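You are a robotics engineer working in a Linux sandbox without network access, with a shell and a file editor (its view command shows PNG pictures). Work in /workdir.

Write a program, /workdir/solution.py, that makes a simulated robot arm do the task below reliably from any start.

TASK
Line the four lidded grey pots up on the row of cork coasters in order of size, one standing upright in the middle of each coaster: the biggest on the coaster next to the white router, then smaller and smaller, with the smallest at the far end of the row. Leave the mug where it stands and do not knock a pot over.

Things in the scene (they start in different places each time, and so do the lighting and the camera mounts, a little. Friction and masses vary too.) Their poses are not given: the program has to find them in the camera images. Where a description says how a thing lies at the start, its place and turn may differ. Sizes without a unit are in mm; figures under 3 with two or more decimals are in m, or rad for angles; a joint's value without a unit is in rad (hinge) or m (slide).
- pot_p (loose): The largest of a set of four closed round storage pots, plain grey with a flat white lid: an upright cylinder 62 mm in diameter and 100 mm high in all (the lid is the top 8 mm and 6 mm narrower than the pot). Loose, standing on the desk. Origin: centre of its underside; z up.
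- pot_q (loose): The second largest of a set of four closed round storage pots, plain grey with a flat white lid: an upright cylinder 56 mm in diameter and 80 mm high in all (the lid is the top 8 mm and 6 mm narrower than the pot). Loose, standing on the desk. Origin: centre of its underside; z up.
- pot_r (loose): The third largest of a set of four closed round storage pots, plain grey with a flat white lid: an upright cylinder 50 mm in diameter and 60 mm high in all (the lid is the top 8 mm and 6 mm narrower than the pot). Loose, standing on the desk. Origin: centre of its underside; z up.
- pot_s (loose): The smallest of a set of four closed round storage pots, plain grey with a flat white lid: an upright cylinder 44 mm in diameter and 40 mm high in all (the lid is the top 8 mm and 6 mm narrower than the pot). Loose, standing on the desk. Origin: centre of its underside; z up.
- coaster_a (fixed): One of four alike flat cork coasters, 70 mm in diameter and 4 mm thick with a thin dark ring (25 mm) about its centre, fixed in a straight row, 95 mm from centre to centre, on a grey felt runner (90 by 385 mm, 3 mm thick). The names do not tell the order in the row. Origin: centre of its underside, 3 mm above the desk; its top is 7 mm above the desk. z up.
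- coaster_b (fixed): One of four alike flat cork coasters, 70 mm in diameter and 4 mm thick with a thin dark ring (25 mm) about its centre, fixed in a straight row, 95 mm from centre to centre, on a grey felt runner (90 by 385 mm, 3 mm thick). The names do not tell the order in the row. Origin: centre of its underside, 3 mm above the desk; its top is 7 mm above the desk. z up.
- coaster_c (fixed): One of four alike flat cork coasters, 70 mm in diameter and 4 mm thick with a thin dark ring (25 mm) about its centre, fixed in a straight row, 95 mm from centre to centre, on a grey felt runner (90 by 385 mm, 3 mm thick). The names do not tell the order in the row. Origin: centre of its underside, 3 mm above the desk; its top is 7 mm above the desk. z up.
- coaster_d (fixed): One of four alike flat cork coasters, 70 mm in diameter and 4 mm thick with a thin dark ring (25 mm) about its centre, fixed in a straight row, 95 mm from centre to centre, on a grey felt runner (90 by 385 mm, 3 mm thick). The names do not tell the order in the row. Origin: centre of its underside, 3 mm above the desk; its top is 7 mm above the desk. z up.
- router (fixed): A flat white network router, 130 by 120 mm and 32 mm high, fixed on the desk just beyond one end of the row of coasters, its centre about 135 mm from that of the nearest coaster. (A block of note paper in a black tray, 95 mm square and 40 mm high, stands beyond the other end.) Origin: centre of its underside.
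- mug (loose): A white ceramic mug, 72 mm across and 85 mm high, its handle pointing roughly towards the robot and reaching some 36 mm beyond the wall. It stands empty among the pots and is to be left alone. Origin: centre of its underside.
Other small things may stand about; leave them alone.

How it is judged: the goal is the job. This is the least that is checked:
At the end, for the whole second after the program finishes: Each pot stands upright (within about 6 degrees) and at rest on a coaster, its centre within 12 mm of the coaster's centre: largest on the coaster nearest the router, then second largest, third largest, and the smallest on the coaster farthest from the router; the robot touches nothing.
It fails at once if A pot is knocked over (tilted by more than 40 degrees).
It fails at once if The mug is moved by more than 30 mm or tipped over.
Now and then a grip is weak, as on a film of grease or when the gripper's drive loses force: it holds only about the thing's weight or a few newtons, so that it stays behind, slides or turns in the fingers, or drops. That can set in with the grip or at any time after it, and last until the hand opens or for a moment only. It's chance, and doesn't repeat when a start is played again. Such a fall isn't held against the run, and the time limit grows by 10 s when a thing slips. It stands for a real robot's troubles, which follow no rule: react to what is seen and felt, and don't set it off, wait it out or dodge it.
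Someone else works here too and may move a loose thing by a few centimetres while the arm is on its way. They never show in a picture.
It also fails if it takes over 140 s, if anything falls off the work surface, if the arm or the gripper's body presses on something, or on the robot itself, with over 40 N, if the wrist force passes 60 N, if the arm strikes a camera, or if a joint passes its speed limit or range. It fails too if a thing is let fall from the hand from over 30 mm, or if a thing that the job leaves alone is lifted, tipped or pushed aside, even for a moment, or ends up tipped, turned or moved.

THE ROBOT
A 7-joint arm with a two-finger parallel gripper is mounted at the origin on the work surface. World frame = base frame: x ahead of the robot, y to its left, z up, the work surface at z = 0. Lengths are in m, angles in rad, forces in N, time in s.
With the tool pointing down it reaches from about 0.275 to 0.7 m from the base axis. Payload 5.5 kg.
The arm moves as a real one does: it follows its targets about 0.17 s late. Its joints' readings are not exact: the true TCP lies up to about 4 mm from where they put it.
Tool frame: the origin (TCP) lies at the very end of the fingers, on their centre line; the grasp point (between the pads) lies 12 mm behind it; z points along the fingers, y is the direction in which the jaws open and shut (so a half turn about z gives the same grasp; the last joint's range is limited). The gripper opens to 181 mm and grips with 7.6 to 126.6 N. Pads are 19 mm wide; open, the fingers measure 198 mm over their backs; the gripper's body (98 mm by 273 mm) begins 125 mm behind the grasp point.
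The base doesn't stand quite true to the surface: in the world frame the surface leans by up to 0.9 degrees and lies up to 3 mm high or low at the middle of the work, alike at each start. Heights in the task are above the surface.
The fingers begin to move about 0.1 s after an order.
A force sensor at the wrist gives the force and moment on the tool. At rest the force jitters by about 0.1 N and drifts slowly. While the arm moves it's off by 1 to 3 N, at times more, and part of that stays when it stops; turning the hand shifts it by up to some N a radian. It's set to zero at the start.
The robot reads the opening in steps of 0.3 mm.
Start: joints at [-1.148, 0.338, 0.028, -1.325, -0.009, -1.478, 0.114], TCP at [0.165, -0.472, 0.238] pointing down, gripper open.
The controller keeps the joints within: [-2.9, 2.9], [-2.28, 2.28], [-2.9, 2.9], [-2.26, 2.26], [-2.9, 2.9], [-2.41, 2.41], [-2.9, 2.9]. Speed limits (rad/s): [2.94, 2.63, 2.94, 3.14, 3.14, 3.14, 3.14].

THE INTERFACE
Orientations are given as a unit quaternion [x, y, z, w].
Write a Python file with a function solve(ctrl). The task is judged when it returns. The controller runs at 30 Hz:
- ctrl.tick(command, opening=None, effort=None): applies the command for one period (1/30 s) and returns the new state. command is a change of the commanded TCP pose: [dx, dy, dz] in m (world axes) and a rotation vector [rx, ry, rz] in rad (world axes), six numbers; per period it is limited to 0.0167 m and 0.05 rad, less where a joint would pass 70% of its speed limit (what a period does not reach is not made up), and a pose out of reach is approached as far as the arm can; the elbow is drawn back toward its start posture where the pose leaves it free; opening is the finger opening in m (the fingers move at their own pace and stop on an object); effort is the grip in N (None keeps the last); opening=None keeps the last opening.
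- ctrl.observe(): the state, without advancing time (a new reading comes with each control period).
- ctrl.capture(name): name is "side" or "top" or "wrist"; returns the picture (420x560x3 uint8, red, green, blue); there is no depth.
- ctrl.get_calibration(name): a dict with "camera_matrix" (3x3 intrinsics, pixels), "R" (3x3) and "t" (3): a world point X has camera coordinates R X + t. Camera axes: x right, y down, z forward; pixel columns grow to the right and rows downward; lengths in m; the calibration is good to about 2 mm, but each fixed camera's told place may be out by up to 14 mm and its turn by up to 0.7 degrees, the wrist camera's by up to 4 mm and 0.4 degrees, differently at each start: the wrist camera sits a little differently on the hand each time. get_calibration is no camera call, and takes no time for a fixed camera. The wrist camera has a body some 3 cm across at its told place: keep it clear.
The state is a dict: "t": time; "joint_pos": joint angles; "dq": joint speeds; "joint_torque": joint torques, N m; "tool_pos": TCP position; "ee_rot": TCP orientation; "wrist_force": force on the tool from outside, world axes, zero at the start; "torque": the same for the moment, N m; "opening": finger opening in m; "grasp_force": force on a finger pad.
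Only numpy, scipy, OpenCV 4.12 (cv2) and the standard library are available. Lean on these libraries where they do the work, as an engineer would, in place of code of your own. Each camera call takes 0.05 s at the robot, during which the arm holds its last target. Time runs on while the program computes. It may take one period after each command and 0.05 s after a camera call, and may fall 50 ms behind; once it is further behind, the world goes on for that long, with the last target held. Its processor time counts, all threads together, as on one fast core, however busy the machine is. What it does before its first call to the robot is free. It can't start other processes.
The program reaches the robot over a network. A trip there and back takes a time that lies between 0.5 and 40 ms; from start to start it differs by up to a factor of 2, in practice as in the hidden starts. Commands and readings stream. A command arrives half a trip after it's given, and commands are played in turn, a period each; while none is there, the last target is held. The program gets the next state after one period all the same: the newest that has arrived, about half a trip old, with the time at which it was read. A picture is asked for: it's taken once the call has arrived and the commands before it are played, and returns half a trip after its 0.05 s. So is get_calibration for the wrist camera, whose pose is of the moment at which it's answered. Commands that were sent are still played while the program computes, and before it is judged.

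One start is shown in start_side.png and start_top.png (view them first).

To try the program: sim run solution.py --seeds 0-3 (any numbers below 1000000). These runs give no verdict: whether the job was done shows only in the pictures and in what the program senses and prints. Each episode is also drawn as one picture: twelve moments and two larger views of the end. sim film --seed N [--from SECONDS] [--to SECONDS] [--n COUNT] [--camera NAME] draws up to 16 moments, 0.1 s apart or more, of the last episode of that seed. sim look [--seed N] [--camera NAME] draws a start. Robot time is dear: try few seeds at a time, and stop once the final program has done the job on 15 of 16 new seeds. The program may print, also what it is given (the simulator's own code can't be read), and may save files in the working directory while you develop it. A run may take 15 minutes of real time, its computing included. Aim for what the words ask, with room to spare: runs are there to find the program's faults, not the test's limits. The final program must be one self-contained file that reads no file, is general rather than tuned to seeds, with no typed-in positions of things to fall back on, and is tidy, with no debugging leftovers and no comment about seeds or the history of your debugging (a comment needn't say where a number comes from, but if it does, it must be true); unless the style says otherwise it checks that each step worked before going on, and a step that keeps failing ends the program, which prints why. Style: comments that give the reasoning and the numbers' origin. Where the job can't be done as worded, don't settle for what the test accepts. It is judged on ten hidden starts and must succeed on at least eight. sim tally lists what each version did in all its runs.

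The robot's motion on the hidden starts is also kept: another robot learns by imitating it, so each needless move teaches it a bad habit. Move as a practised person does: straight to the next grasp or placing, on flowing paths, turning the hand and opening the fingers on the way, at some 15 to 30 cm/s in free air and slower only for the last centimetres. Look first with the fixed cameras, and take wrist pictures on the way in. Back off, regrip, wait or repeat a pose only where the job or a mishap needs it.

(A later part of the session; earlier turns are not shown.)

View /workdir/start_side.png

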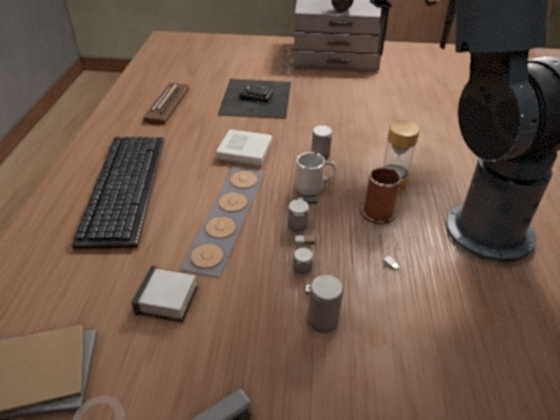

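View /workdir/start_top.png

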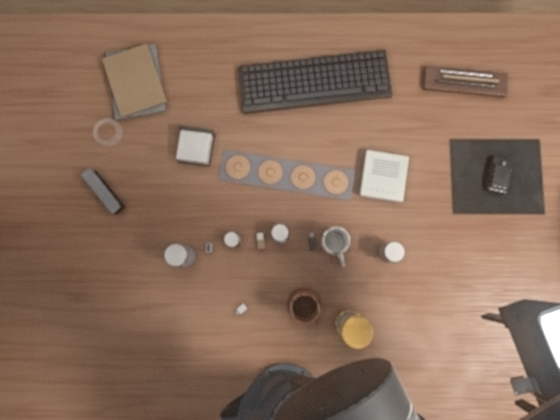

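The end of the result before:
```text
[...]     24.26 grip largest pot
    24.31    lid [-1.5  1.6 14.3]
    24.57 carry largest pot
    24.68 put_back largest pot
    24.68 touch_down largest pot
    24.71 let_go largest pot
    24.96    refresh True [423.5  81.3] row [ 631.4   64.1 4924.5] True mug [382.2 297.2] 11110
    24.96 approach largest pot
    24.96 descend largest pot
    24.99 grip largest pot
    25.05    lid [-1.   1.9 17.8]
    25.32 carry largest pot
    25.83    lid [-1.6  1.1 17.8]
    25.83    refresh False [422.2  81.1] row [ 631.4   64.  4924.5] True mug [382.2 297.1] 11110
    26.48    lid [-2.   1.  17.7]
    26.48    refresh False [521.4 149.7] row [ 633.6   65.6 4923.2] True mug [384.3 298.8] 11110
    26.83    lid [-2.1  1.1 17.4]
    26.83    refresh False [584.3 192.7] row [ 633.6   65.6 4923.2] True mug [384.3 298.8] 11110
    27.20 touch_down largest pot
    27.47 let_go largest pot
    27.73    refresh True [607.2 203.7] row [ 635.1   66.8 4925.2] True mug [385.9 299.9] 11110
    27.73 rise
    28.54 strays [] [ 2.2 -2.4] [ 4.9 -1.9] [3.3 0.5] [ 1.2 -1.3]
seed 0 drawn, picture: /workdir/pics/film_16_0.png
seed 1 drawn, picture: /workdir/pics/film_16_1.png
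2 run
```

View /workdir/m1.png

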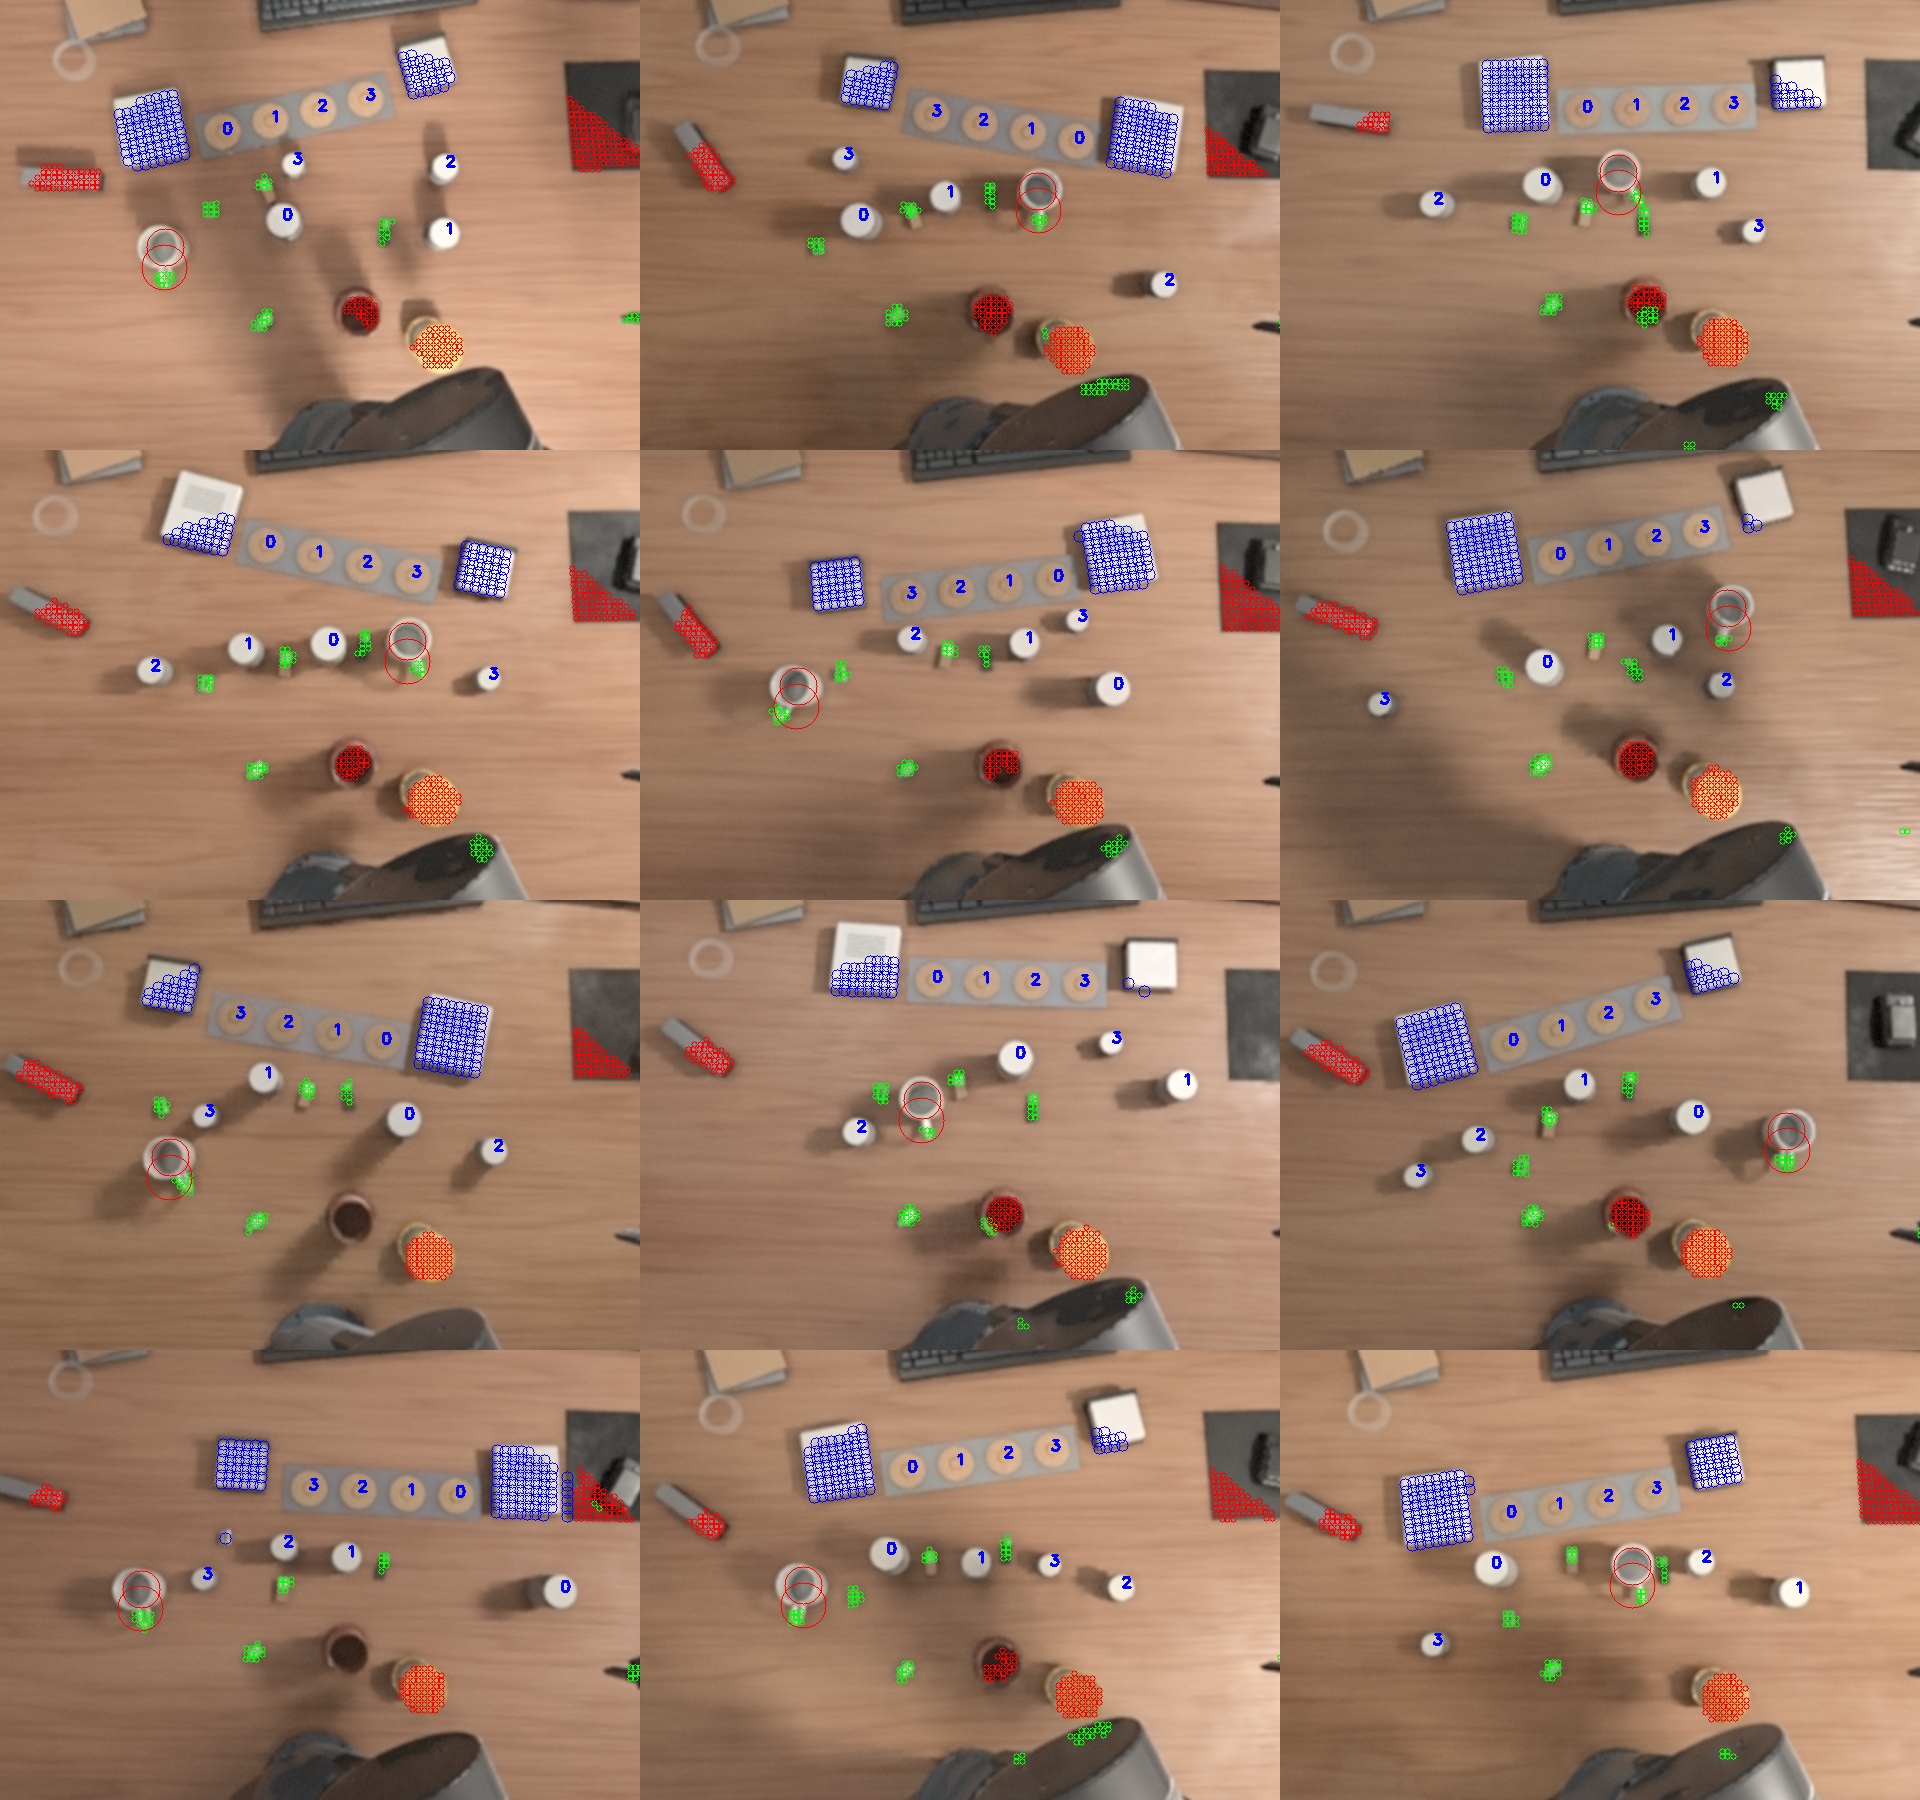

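```bash
cd /workdir; cat > tr.py <<'E'
import pickle,sys,numpy as np
np.set_printoptions(precision=1,suppress=True,linewidth=200)
D=pickle.load(open(sys.argv[1],'rb')); rs=list(map(float,sys.argv[2:]))
c=None
for s,cmd,o in D['S']:
    c=(s['tool_pos'] if c is None else c)+cmd[:3]
    if any(a<=s['t']<=b for a,b in zip(rs[::2],rs[1::2])): print('%.2f'%s['t'],s['tool_pos']*1e3,(c-s['tool_pos'])*1e3,s['wrist_force'],'%.1f %.1f'%(s['opening']*1e3,s['grasp_force']))
E
python3 tr.py data/r_a_8444.pkl 2.3 3.4 5.3 6.1 11.5 12.2 18.7 19.3 24.7 25.3; python3 tr.py data/r_a_19080.pkl 6.6 7.3 12 12.7
```

View /workdir/pics/film_16_1.png

```text
2.33 [ 409.1 -294.2   45. ] [ -2.9  -2.1 -20.1] [0.1 1.1 0.5] 67.8 0.0
2.36 [ 409.  -294.8   41.4] [ -2.8  -1.6 -19.6] [-0.5  0.4 -0.4] 68.2 0.0
2.39 [ 408.8 -295.4   37.8] [ -2.6  -1.1 -18.6] [-0.5 -0.6 -0.6] 68.2 0.0
2.42 [ 408.4 -295.8   34.1] [ -2.2  -0.7 -17. ] [-0.1  0.2 -0.7] 68.2 0.0
2.46 [ 407.9 -296.1   30.5] [ -1.7  -0.5 -14.8] [-0.3  0.2 -0.7] 68.2 0.0
2.49 [ 407.3 -296.3   27.1] [ -1.2  -0.4 -12.4] [-1.1 -0.1 -1.1] 68.2 0.0
2.52 [ 406.8 -296.5   24. ] [-0.7 -0.3 -9.8] [-1.2 -0.3 -0.6] 68.2 0.0
2.56 [ 406.3 -296.6   21.4] [-0.2 -0.2 -7.3] [-0.3  0.1 -0.2] 68.2 0.0
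2.59 [ 406.  -296.7   19.2] [ 0.2 -0.  -5.2] [-0.7  0.1 -0.7] 68.2 0.0
2.62 [ 405.7 -296.9   17.6] [ 0.4  0.1 -3.6] [ 0.  -0.2 -0.8] 68.2 0.0
2.71 [ 405.6 -297.7   15.6] [ 0.6  0.9 -1.6] [-0.4  0.3 -0.8] 68.2 0.0
2.74 [ 405.6 -298.    15.4] [ 0.5  1.2 -1.4] [-0.   0.3 -0.9] 68.2 0.0
2.77 [ 405.7 -298.3   15.3] [ 0.5  1.5 -1.3] [ 0.1  0.1 -0.8] 68.2 0.0
2.81 [ 405.7 -298.5   15.3] [ 0.5  1.7 -1.3] [-0.1  0.1 -0.2] 65.6 0.0
2.84 [ 405.7 -298.6   15.3] [ 0.4  1.8 -1.3] [-0.2 -0.4  0. ] 60.5 0.0
2.88 [ 405.8 -298.3   15.3] [ 0.4  1.5 -1.3] [-0.1 -0.2 -0.2] 54.4 0.0
2.91 [ 405.7 -298.    15.2] [ 0.4  1.2 -1.2] [ 0.  -0.2 -0. ] 48.0 0.0
2.94 [ 405.7 -297.8   15.1] [ 0.5  1.1 -1.1] [ 0.5 -1.1  6.5] 43.5 30.1
2.98 [ 405.7 -297.9   15.1] [ 0.5  1.1 -1. ] [ 1.8 -0.1 18.6] 43.5 30.0
3.01 [ 405.7 -297.9   15. ] [ 0. -0.  0.] [ 3.3 -0.2 22.6] 43.5 30.0
3.04 [ 405.6 -297.9   15. ] [ 0. -0. -0.] [ 5.6 -0.8 19.9] 43.5 30.0
3.08 [ 405.5 -297.8   15.1] [ 0.2 -0.  -0. ] [ 4.5 -0.2 17. ] 43.5 30.0
3.11 [ 405.3 -297.8   15.1] [ 0.4 -0.1 -0. ] [ 4.1  0.6 14.2] 43.5 30.0
3.14 [ 405.1 -297.8   15.1] [ 0.6 -0.1 -0. ] [ 3.2  0.2 11.3] 43.5 30.0
3.17 [ 404.7 -297.7   15. ] [ 1.  -0.1  0.1] [-1.1  0.5 -1.4] 46.1 0.0
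3.21 [ 404.4 -297.7   14.8] [ 1.2 -0.1  0.2] [-0.5 -0.1 -0.4] 50.9 0.0
3.24 [ 404.1 -297.7   14.6] [ 1.5 -0.2  0.4] [ 0.4 -0.2  0.4] 57.0 0.0
3.33 [ 403.4 -297.3   14. ] [ 2.2 -0.5  1. ] [ 0.3 -0.3 -0.1] 65.9 0.0
5.30 [ 598.4 -172.9   48.3] [  5.5   3.2 -11.8] [ 1.3  0.6 -1.3] 43.5 30.0
5.33 [ 600.1 -171.5   46.1] [  4.    1.9 -12. ] [ 0.5  0.7 -1.4] 43.5 30.0
5.37 [ 600.9 -170.7   43.9] [  3.2   1.1 -11.8] [ 0.1  0.7 -0.5] 43.5 30.0
5.40 [ 600.8 -170.1   41.6] [  3.3   0.5 -11.3] [-0.6  1.3 -2. ] 43.5 30.0
5.43 [ 600.2 -169.8   39.4] [  3.9   0.3 -10.7] [-1.8  0.2 -1.2] 43.5 30.0
5.47 [ 600.4 -169.7   37.3] [  3.8   0.1 -10.1] [-2.2  0.3 -1.2] 43.5 30.0
5.50 [ 601.4 -169.7   35.5] [ 2.7  0.1 -9.6] [-1.8 -0.5 -1.3] 43.5 30.0
5.53 [ 602.6 -169.6   33.8] [ 1.5  0.1 -9.2] [-0.5 -0.3 -0.7] 43.5 30.0
5.57 [ 603.8 -169.5   32.4] [ 0.3 -0.  -8.9] [-1.3 -0.5 -0.5] 43.5 30.0
5.60 [ 604.9 -169.3   31.1] [-0.8 -0.2 -8.7] [-1.2  0.1 -0.8] 43.5 30.0
5.63 [ 605.9 -169.1   29.9] [-1.8 -0.4 -8.5] [-1.7  0.5 -1. ] 43.5 30.0
5.67 [ 606.9 -168.9   28.8] [-2.8 -0.7 -8.4] [-0.2  0.2 -0.3] 43.5 30.0
5.70 [ 607.9 -168.6   27.8] [-3.8 -0.9 -8.4] [-1.  -0.2 -0.6] 43.5 30.0
5.73 [ 608.5 -168.3   26.7] [-4.4 -1.2 -8.3] [ 0.6 -0.   0.4] 43.5 30.0
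5.77 [ 608.6 -168.2   25.4] [-4.5 -1.3 -7.9] [ 0.2  0.  -0.5] 43.5 30.0
5.80 [ 608.1 -168.4   24. ] [-4.  -1.2 -7.4] [-0.2  0.4 -0.7] 43.5 30.0
5.83 [ 607.4 -168.7   22.6] [-3.3 -0.9 -6.8] [-0.5 -0.1 -1.2] 43.5 30.0
5.87 [ 607.  -169.    21.6] [-2.9 -0.5 -6.3] [-0.2 10.9 49.5] 43.5 30.1
5.90 [ 607.2 -169.3   21.2] [-0.2  0.2  0.4] [-1.7 14.1 60.3] 43.5 30.0
5.93 [ 607.2 -169.3   21.1] [-0.2  0.2  0.4] [-2.2 11.8 56.3] 43.5 30.0
5.97 [ 607.2 -169.2   21.2] [-0.2  0.2  0.4] [-2.9  5.2 52.7] 43.5 30.0
6.00 [ 607.2 -169.1   21.2] [-0.2  0.1  0.4] [-3.2  2.2 51.1] 43.5 30.0
6.03 [ 606.9 -168.9   20.7] [ 0.1 -0.1  0.9] [-2.6  1.5 -2.8] 46.1 0.0
6.07 [ 606.5 -168.9   20.4] [ 0.5 -0.2  1.2] [-1.   0.4 -0.2] 50.9 0.0
6.10 [ 605.9 -168.7   20. ] [ 1.1 -0.3  1.6] [-0.4  0.4  0.8] 57.0 0.0
11.52 [661.7 109.8 102.1] [  2.8   2.  -12.2] [ 0.1  0.2 -3.9] 61.4 30.0
11.55 [661.3 109.5 100.2] [  3.3   2.5 -11.9] [-1.5 -0.  -4.1] 61.4 30.0
11.58 [661.4 109.4  98.6] [  3.4   2.7 -11.8] [-2.3 -0.  -3.5] 61.4 30.0
11.62 [662.6 109.7  97.3] [  2.3   2.5 -11.9] [-1.9 -0.6 -3.1] 61.4 30.0
11.65 [664.1 110.1  96.1] [  0.8   2.2 -11.9] [-0.3 -0.  -2.1] 61.4 30.0
11.68 [665.6 110.6  95. ] [ -0.6   1.8 -12. ] [-0.5 -0.8 -2. ] 61.4 30.0
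11.72 [666.8 111.1  93.9] [ -1.8   1.3 -11.9] [-0.5 -0.5 -2.4] 61.4 30.0
11.75 [667.6 111.5  92.5] [ -2.6   0.9 -11.6] [ 0.3 -0.8 -2.2] 61.4 30.0
11.78 [667.9 111.7  90.9] [ -2.8   0.6 -11. ] [ 0.3 -0.5 -2.4] 61.4 30.0
11.82 [667.6 111.9  89. ] [ -2.6   0.5 -10.1] [-1.  -0.4 -2.7] 61.4 30.0
11.85 [667.1 112.1  87.1] [-2.1  0.3 -9.1] [-1.2 -0.6 -2.6] 61.4 30.0
11.88 [666.6 112.2  85.2] [-1.5  0.2 -8.2] [-1.2 -0.7 -3.8] 61.4 30.0
11.92 [666.2 112.4  83.5] [-1.1  0.  -7.3] [ 0.1 -0.1 -2.7] 61.4 30.0
11.95 [665.9 112.5  82. ] [-0.8 -0.2 -6.5] [ 0.3 -0.3 -3.7] 61.4 30.0
11.98 [666.2 112.4  81.4] [-1.2 -0.1 -6.5] [-5.2  2.4 57.4] 61.4 30.0
12.02 [666.4 112.5  81.3] [-0.2 -0.   0.1] [-10.4   1.   54.4] 61.4 30.0
12.05 [666.4 112.5  81.3] [-0.2 -0.1  0.1] [-11.    0.8  54. ] 61.4 30.0
12.08 [666.4 112.5  81.3] [-0.2 -0.   0.1] [-11.    1.9  53.6] 61.4 30.0
12.12 [666.4 112.4  81.3] [-0.2  0.   0.1] [-11.    2.7  53.2] 61.4 30.0
12.15 [666.2 112.4  80.8] [0.  0.  0.6] [-3.6 -0.8 -4.1] 64.0 0.0
12.18 [666.2 112.4  80.7] [-0.   0.1  0.7] [-0.8 -0.1  0.3] 68.8 0.0
18.72 [622.4 -74.   66. ] [  3.4  -2.1 -13.2] [-1.1 -0.1 -1.5] 49.3 30.0
18.75 [623.8 -74.6  63.8] [  2.   -1.7 -12.7] [-0.9 -0.6 -0.8] 49.3 30.0
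18.78 [625.4 -75.   62. ] [  0.4  -1.5 -12.4] [-0.8  0.3 -0.4] 49.3 30.0
18.82 [627.  -75.3  60.4] [ -1.2  -1.4 -12.2] [-1.   1.9 -1.1] 49.3 30.0
18.85 [628.5 -75.5  59. ] [ -2.7  -1.3 -12.1] [-0.3  0.9 -0.9] 49.3 30.0
18.88 [629.4 -75.7  57.4] [ -3.6  -1.1 -11.7] [ 0.4  0.7 -0.4] 49.3 30.0
18.92 [629.6 -75.8  55.7] [ -3.8  -1.  -11. ] [ 0.5  0.4 -0.6] 49.3 30.0
18.95 [629.2 -76.   53.8] [ -3.4  -0.9 -10.1] [-0.3  0.8 -1.4] 49.3 30.0
18.98 [628.5 -76.1  51.8] [-2.8 -0.8 -9.2] [-0.7 -0.2 -1.5] 49.3 30.0
19.02 [627.9 -76.2  50. ] [-2.2 -0.7 -8.4] [-1.5  0.1  5.6] 49.3 30.0
19.05 [628.3 -76.1  49.2] [-0.4 -0.1  0.8] [-3.2  6.8 62.5] 49.3 30.0
19.08 [628.5 -76.2  49. ] [-0.6  0.1  1. ] [-4.4  6.8 47.3] 49.3 30.0
19.12 [628.6 -76.3  49. ] [-0.7  0.1  1.1] [-7.3  6.3 51.7] 49.3 30.0
19.15 [628.6 -76.2  48.9] [-0.7  0.1  1.1] [-6.   5.9 53.3] 49.3 30.0
19.18 [628.2 -76.1  48.4] [-0.3 -0.1  1.6] [-3.1  0.1 -3.7] 51.8 0.0
19.22 [628.1 -75.9  48.4] [-0.2 -0.3  1.6] [-1.2  0.4  0.4] 56.6 0.0
19.25 [627.7 -75.7  48.4] [ 0.2 -0.5  1.6] [-0.9  0.5  1.3] 62.7 0.0
24.72 [641.6  19.9  81.9] [  3.1  -0.9 -12. ] [-1.4 -0.9 -2.1] 55.4 30.0
24.75 [641.   19.3  79.7] [  3.7  -0.4 -11.5] [-2.2 -0.7 -2.9] 55.4 30.0
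24.78 [641.   19.   77.9] [  3.8  -0.3 -11.2] [-3.  -0.1 -1.7] 55.4 30.0
24.82 [642.2  19.1  76.4] [  2.7  -0.5 -11.1] [-2.  -0.1 -2.7] 55.4 30.0
24.85 [643.9  19.2  75. ] [  1.2  -0.8 -11.2] [-0.4  0.1 -2.4] 55.4 30.0
24.88 [645.4  19.3  73.9] [ -0.3  -1.1 -11.3] [-0.6  0.8 -1.5] 55.4 30.0
24.92 [646.8  19.4  72.8] [ -1.7  -1.2 -11.3] [-0.6  0.5 -1.8] 55.4 30.0
24.95 [647.8  19.3  71.6] [ -2.7  -1.2 -11.2] [ 0.   0.4 -1.4] 55.4 30.0
24.98 [648.2  19.2  70.1] [ -3.1  -1.1 -10.7] [-0.5 -0.2 -1.1] 55.4 30.0
25.02 [648.   19.   68.3] [ -2.9  -0.9 -10. ] [-0.7 -0.4 -1.6] 55.4 30.0
25.05 [647.5  18.8  66.5] [-2.4 -0.7 -9.1] [-0.6  0.1 -2.1] 55.4 30.0
25.08 [647.   18.6  64.7] [-1.8 -0.5 -8.2] [-0.8  0.6 -2.7] 55.4 30.0
25.12 [646.7  18.5  63.1] [-1.6 -0.4 -7.5] [-0.   0.6  2.9] 55.4 30.0
25.15 [646.7  18.4  61.7] [0.  0.1 1.4] [ 0.3  2.1 19.2] 55.4 30.0
25.18 [646.7  18.2  61.4] [-0.   0.2  1.7] [-3.4  6.9 55.3] 55.4 30.0
25.22 [646.8  18.2  61.4] [-0.1  0.2  1.7] [-5.8  6.  54.8] 55.4 30.0
25.25 [646.8  18.3  61.3] [-0.1  0.2  1.8] [-6.1  5.1 56.2] 55.4 30.0
25.28 [646.4  18.4  60.8] [0.3 0.1 2.3] [-2.4 -0.3 -4.3] 57.9 0.0
6.61 [622.8 108.1  74.6] [ 2.9  2.  -9.4] [ 0.   0.3 -2.8] 55.4 30.0
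6.64 [623.2 109.   72.6] [ 2.6  1.3 -8.5] [ 0.  -0.2 -1.9] 55.4 30.0
6.67 [623.5 109.8  70.7] [ 2.3  0.4 -7.6] [-0.3 -0.4 -2.1] 55.4 30.0
6.71 [623.8 110.7  69. ] [ 1.9 -0.4 -6.9] [-1.  -1.2 -1. ] 55.4 30.0
6.74 [624.2 111.6  67.4] [ 1.6 -1.3 -6.3] [ 0.1 -0.3 -1.6] 55.4 30.0
6.78 [624.6 112.1  66.1] [ 1.2 -1.9 -5.9] [-0.3  0.9 -2.6] 55.4 30.0
6.81 [625.1 112.3  64.9] [ 0.7 -2.  -5.8] [ 0.1  1.2 -3.1] 55.4 30.0
6.84 [625.7 112.1  64. ] [ 0.1 -1.9 -5.7] [-0.1  1.2 -3.1] 55.4 30.0
6.88 [626.3 111.7  63.2] [-0.5 -1.4 -5.7] [ 0.6  0.5 -2.1] 55.4 30.0
6.91 [626.9 111.2  62.5] [-1.1 -0.9 -5.7] [-0.4  0.2 -2.4] 55.4 30.0
6.94 [627.6 110.6  61.9] [-1.8 -0.4 -5.7] [ 0.1  0.6 -1.8] 55.4 30.0
6.97 [628.1 110.2  61.4] [-2.3  0.1 -5.5] [-0.3  0.4 -1.7] 55.4 30.0
7.01 [628.6 109.8  60.9] [-2.8  0.4 -5.2] [ 0.1 -0.1 -2.1] 55.4 30.0
7.04 [629.1 109.6  60.4] [-3.3  0.7 -4.8] [ 0.6  0.3 -2.2] 55.4 30.0
7.08 [629.4 109.4  59.9] [-3.6  0.9 -4.4] [ 0.3  0.2 -0.9] 55.4 30.0
7.11 [629.6 109.1  59.7] [-3.8  1.2 -4.2] [-0.6 -0.7 17.8] 55.4 30.0
7.14 [629.7 108.9  59.6] [-0.1  0.2  0.1] [-2.6  4.  29.4] 55.4 30.0
7.17 [629.7 108.8  59.6] [-0.1  0.3  0.1] [-1.7  5.9 29.7] 55.4 30.0
7.21 [629.7 108.8  59.6] [-0.1  0.2  0.1] [-3.9  5.6 34.1] 55.4 30.0
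7.24 [629.8 108.9  59.6] [-0.2  0.2  0.1] [-6.1  2.4 23.1] 55.4 30.0
7.28 [630.  109.   59.6] [-0.5  0.1  0.1] [-0.5 -0.7 -0.8] 57.9 0.0
12.01 [665.  -73.5  45.3] [  2.5  -2.8 -12.2] [ 4.   1.4 -0.7] 43.5 30.0
12.04 [665.3 -74.7  43.1] [  2.2  -1.7 -11.8] [ 3.6  2.9 -0.6] 43.5 30.0
12.07 [665.1 -75.4  41. ] [  2.5  -1.2 -11.2] [ 3.4  3.6 -1.7] 43.5 30.0
12.11 [664.5 -75.7  39. ] [  3.3  -1.  -10.7] [ 2.7  3.6 -1.7] 43.5 30.0
12.14 [664.2 -75.9  37.2] [  3.6  -1.1 -10.3] [ 1.4  4.2 -1.2] 43.5 30.0
12.18 [664.9 -76.   35.6] [  3.   -1.1 -10. ] [ 1.3  3.9 -0.5] 43.5 30.0
12.21 [666.  -76.   34.1] [ 2.  -1.1 -9.8] [2.3 4.1 0.2] 43.5 30.0
12.24 [666.9 -76.1  32.8] [ 1.1 -1.1 -9.6] [2.  4.  0.2] 43.5 30.0
12.28 [667.8 -76.2  31.4] [ 0.3 -1.1 -9.3] [ 2.2  4.  -0.7] 43.5 30.0
12.31 [668.6 -76.3  30.1] [-0.5 -1.  -9. ] [ 2.5  3.6 -0.5] 43.5 30.0
12.34 [669.3 -76.3  28.8] [-1.2 -1.  -8.7] [ 2.7  3.  -0.7] 43.5 30.0
12.38 [670.  -76.3  27.6] [-1.9 -1.  -8.5] [ 1.9  3.1 -0.8] 43.5 30.0
12.41 [670.7 -76.2  26.5] [-2.6 -1.1 -8.2] [1.7 3.3 0.2] 43.5 30.0
12.44 [671.3 -76.1  25.5] [-3.2 -1.2 -7.8] [2.5 3.2 0.1] 43.5 30.0
12.47 [671.7 -76.1  24.6] [-3.6 -1.2 -7.5] [-3.5  6.8 42.9] 43.5 30.1
12.51 [671.8 -76.1  24.1] [-0.1  0.   0.4] [-1.2  9.1 53.9] 43.5 30.1
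12.54 [671.9 -76.2  24.1] [-0.2  0.   0.5] [-3.   8.9 52.4] 43.5 30.1
12.57 [671.9 -76.2  24.1] [-0.2  0.1  0.5] [-3.1 11.  51.7] 43.5 30.1
12.61 [671.9 -76.2  24.1] [-0.2  0.1  0.4] [-1.9 12.6 34. ] 43.5 30.1
12.64 [671.8 -76.6  24.1] [-0.1  0.5  0.5] [ 1.7  3.1 -0.5] 45.8 0.0
12.68 [671.5 -76.9  23.9] [0.2 0.8 0.7] [2.3 4.7 1.1] 50.9 0.0
```

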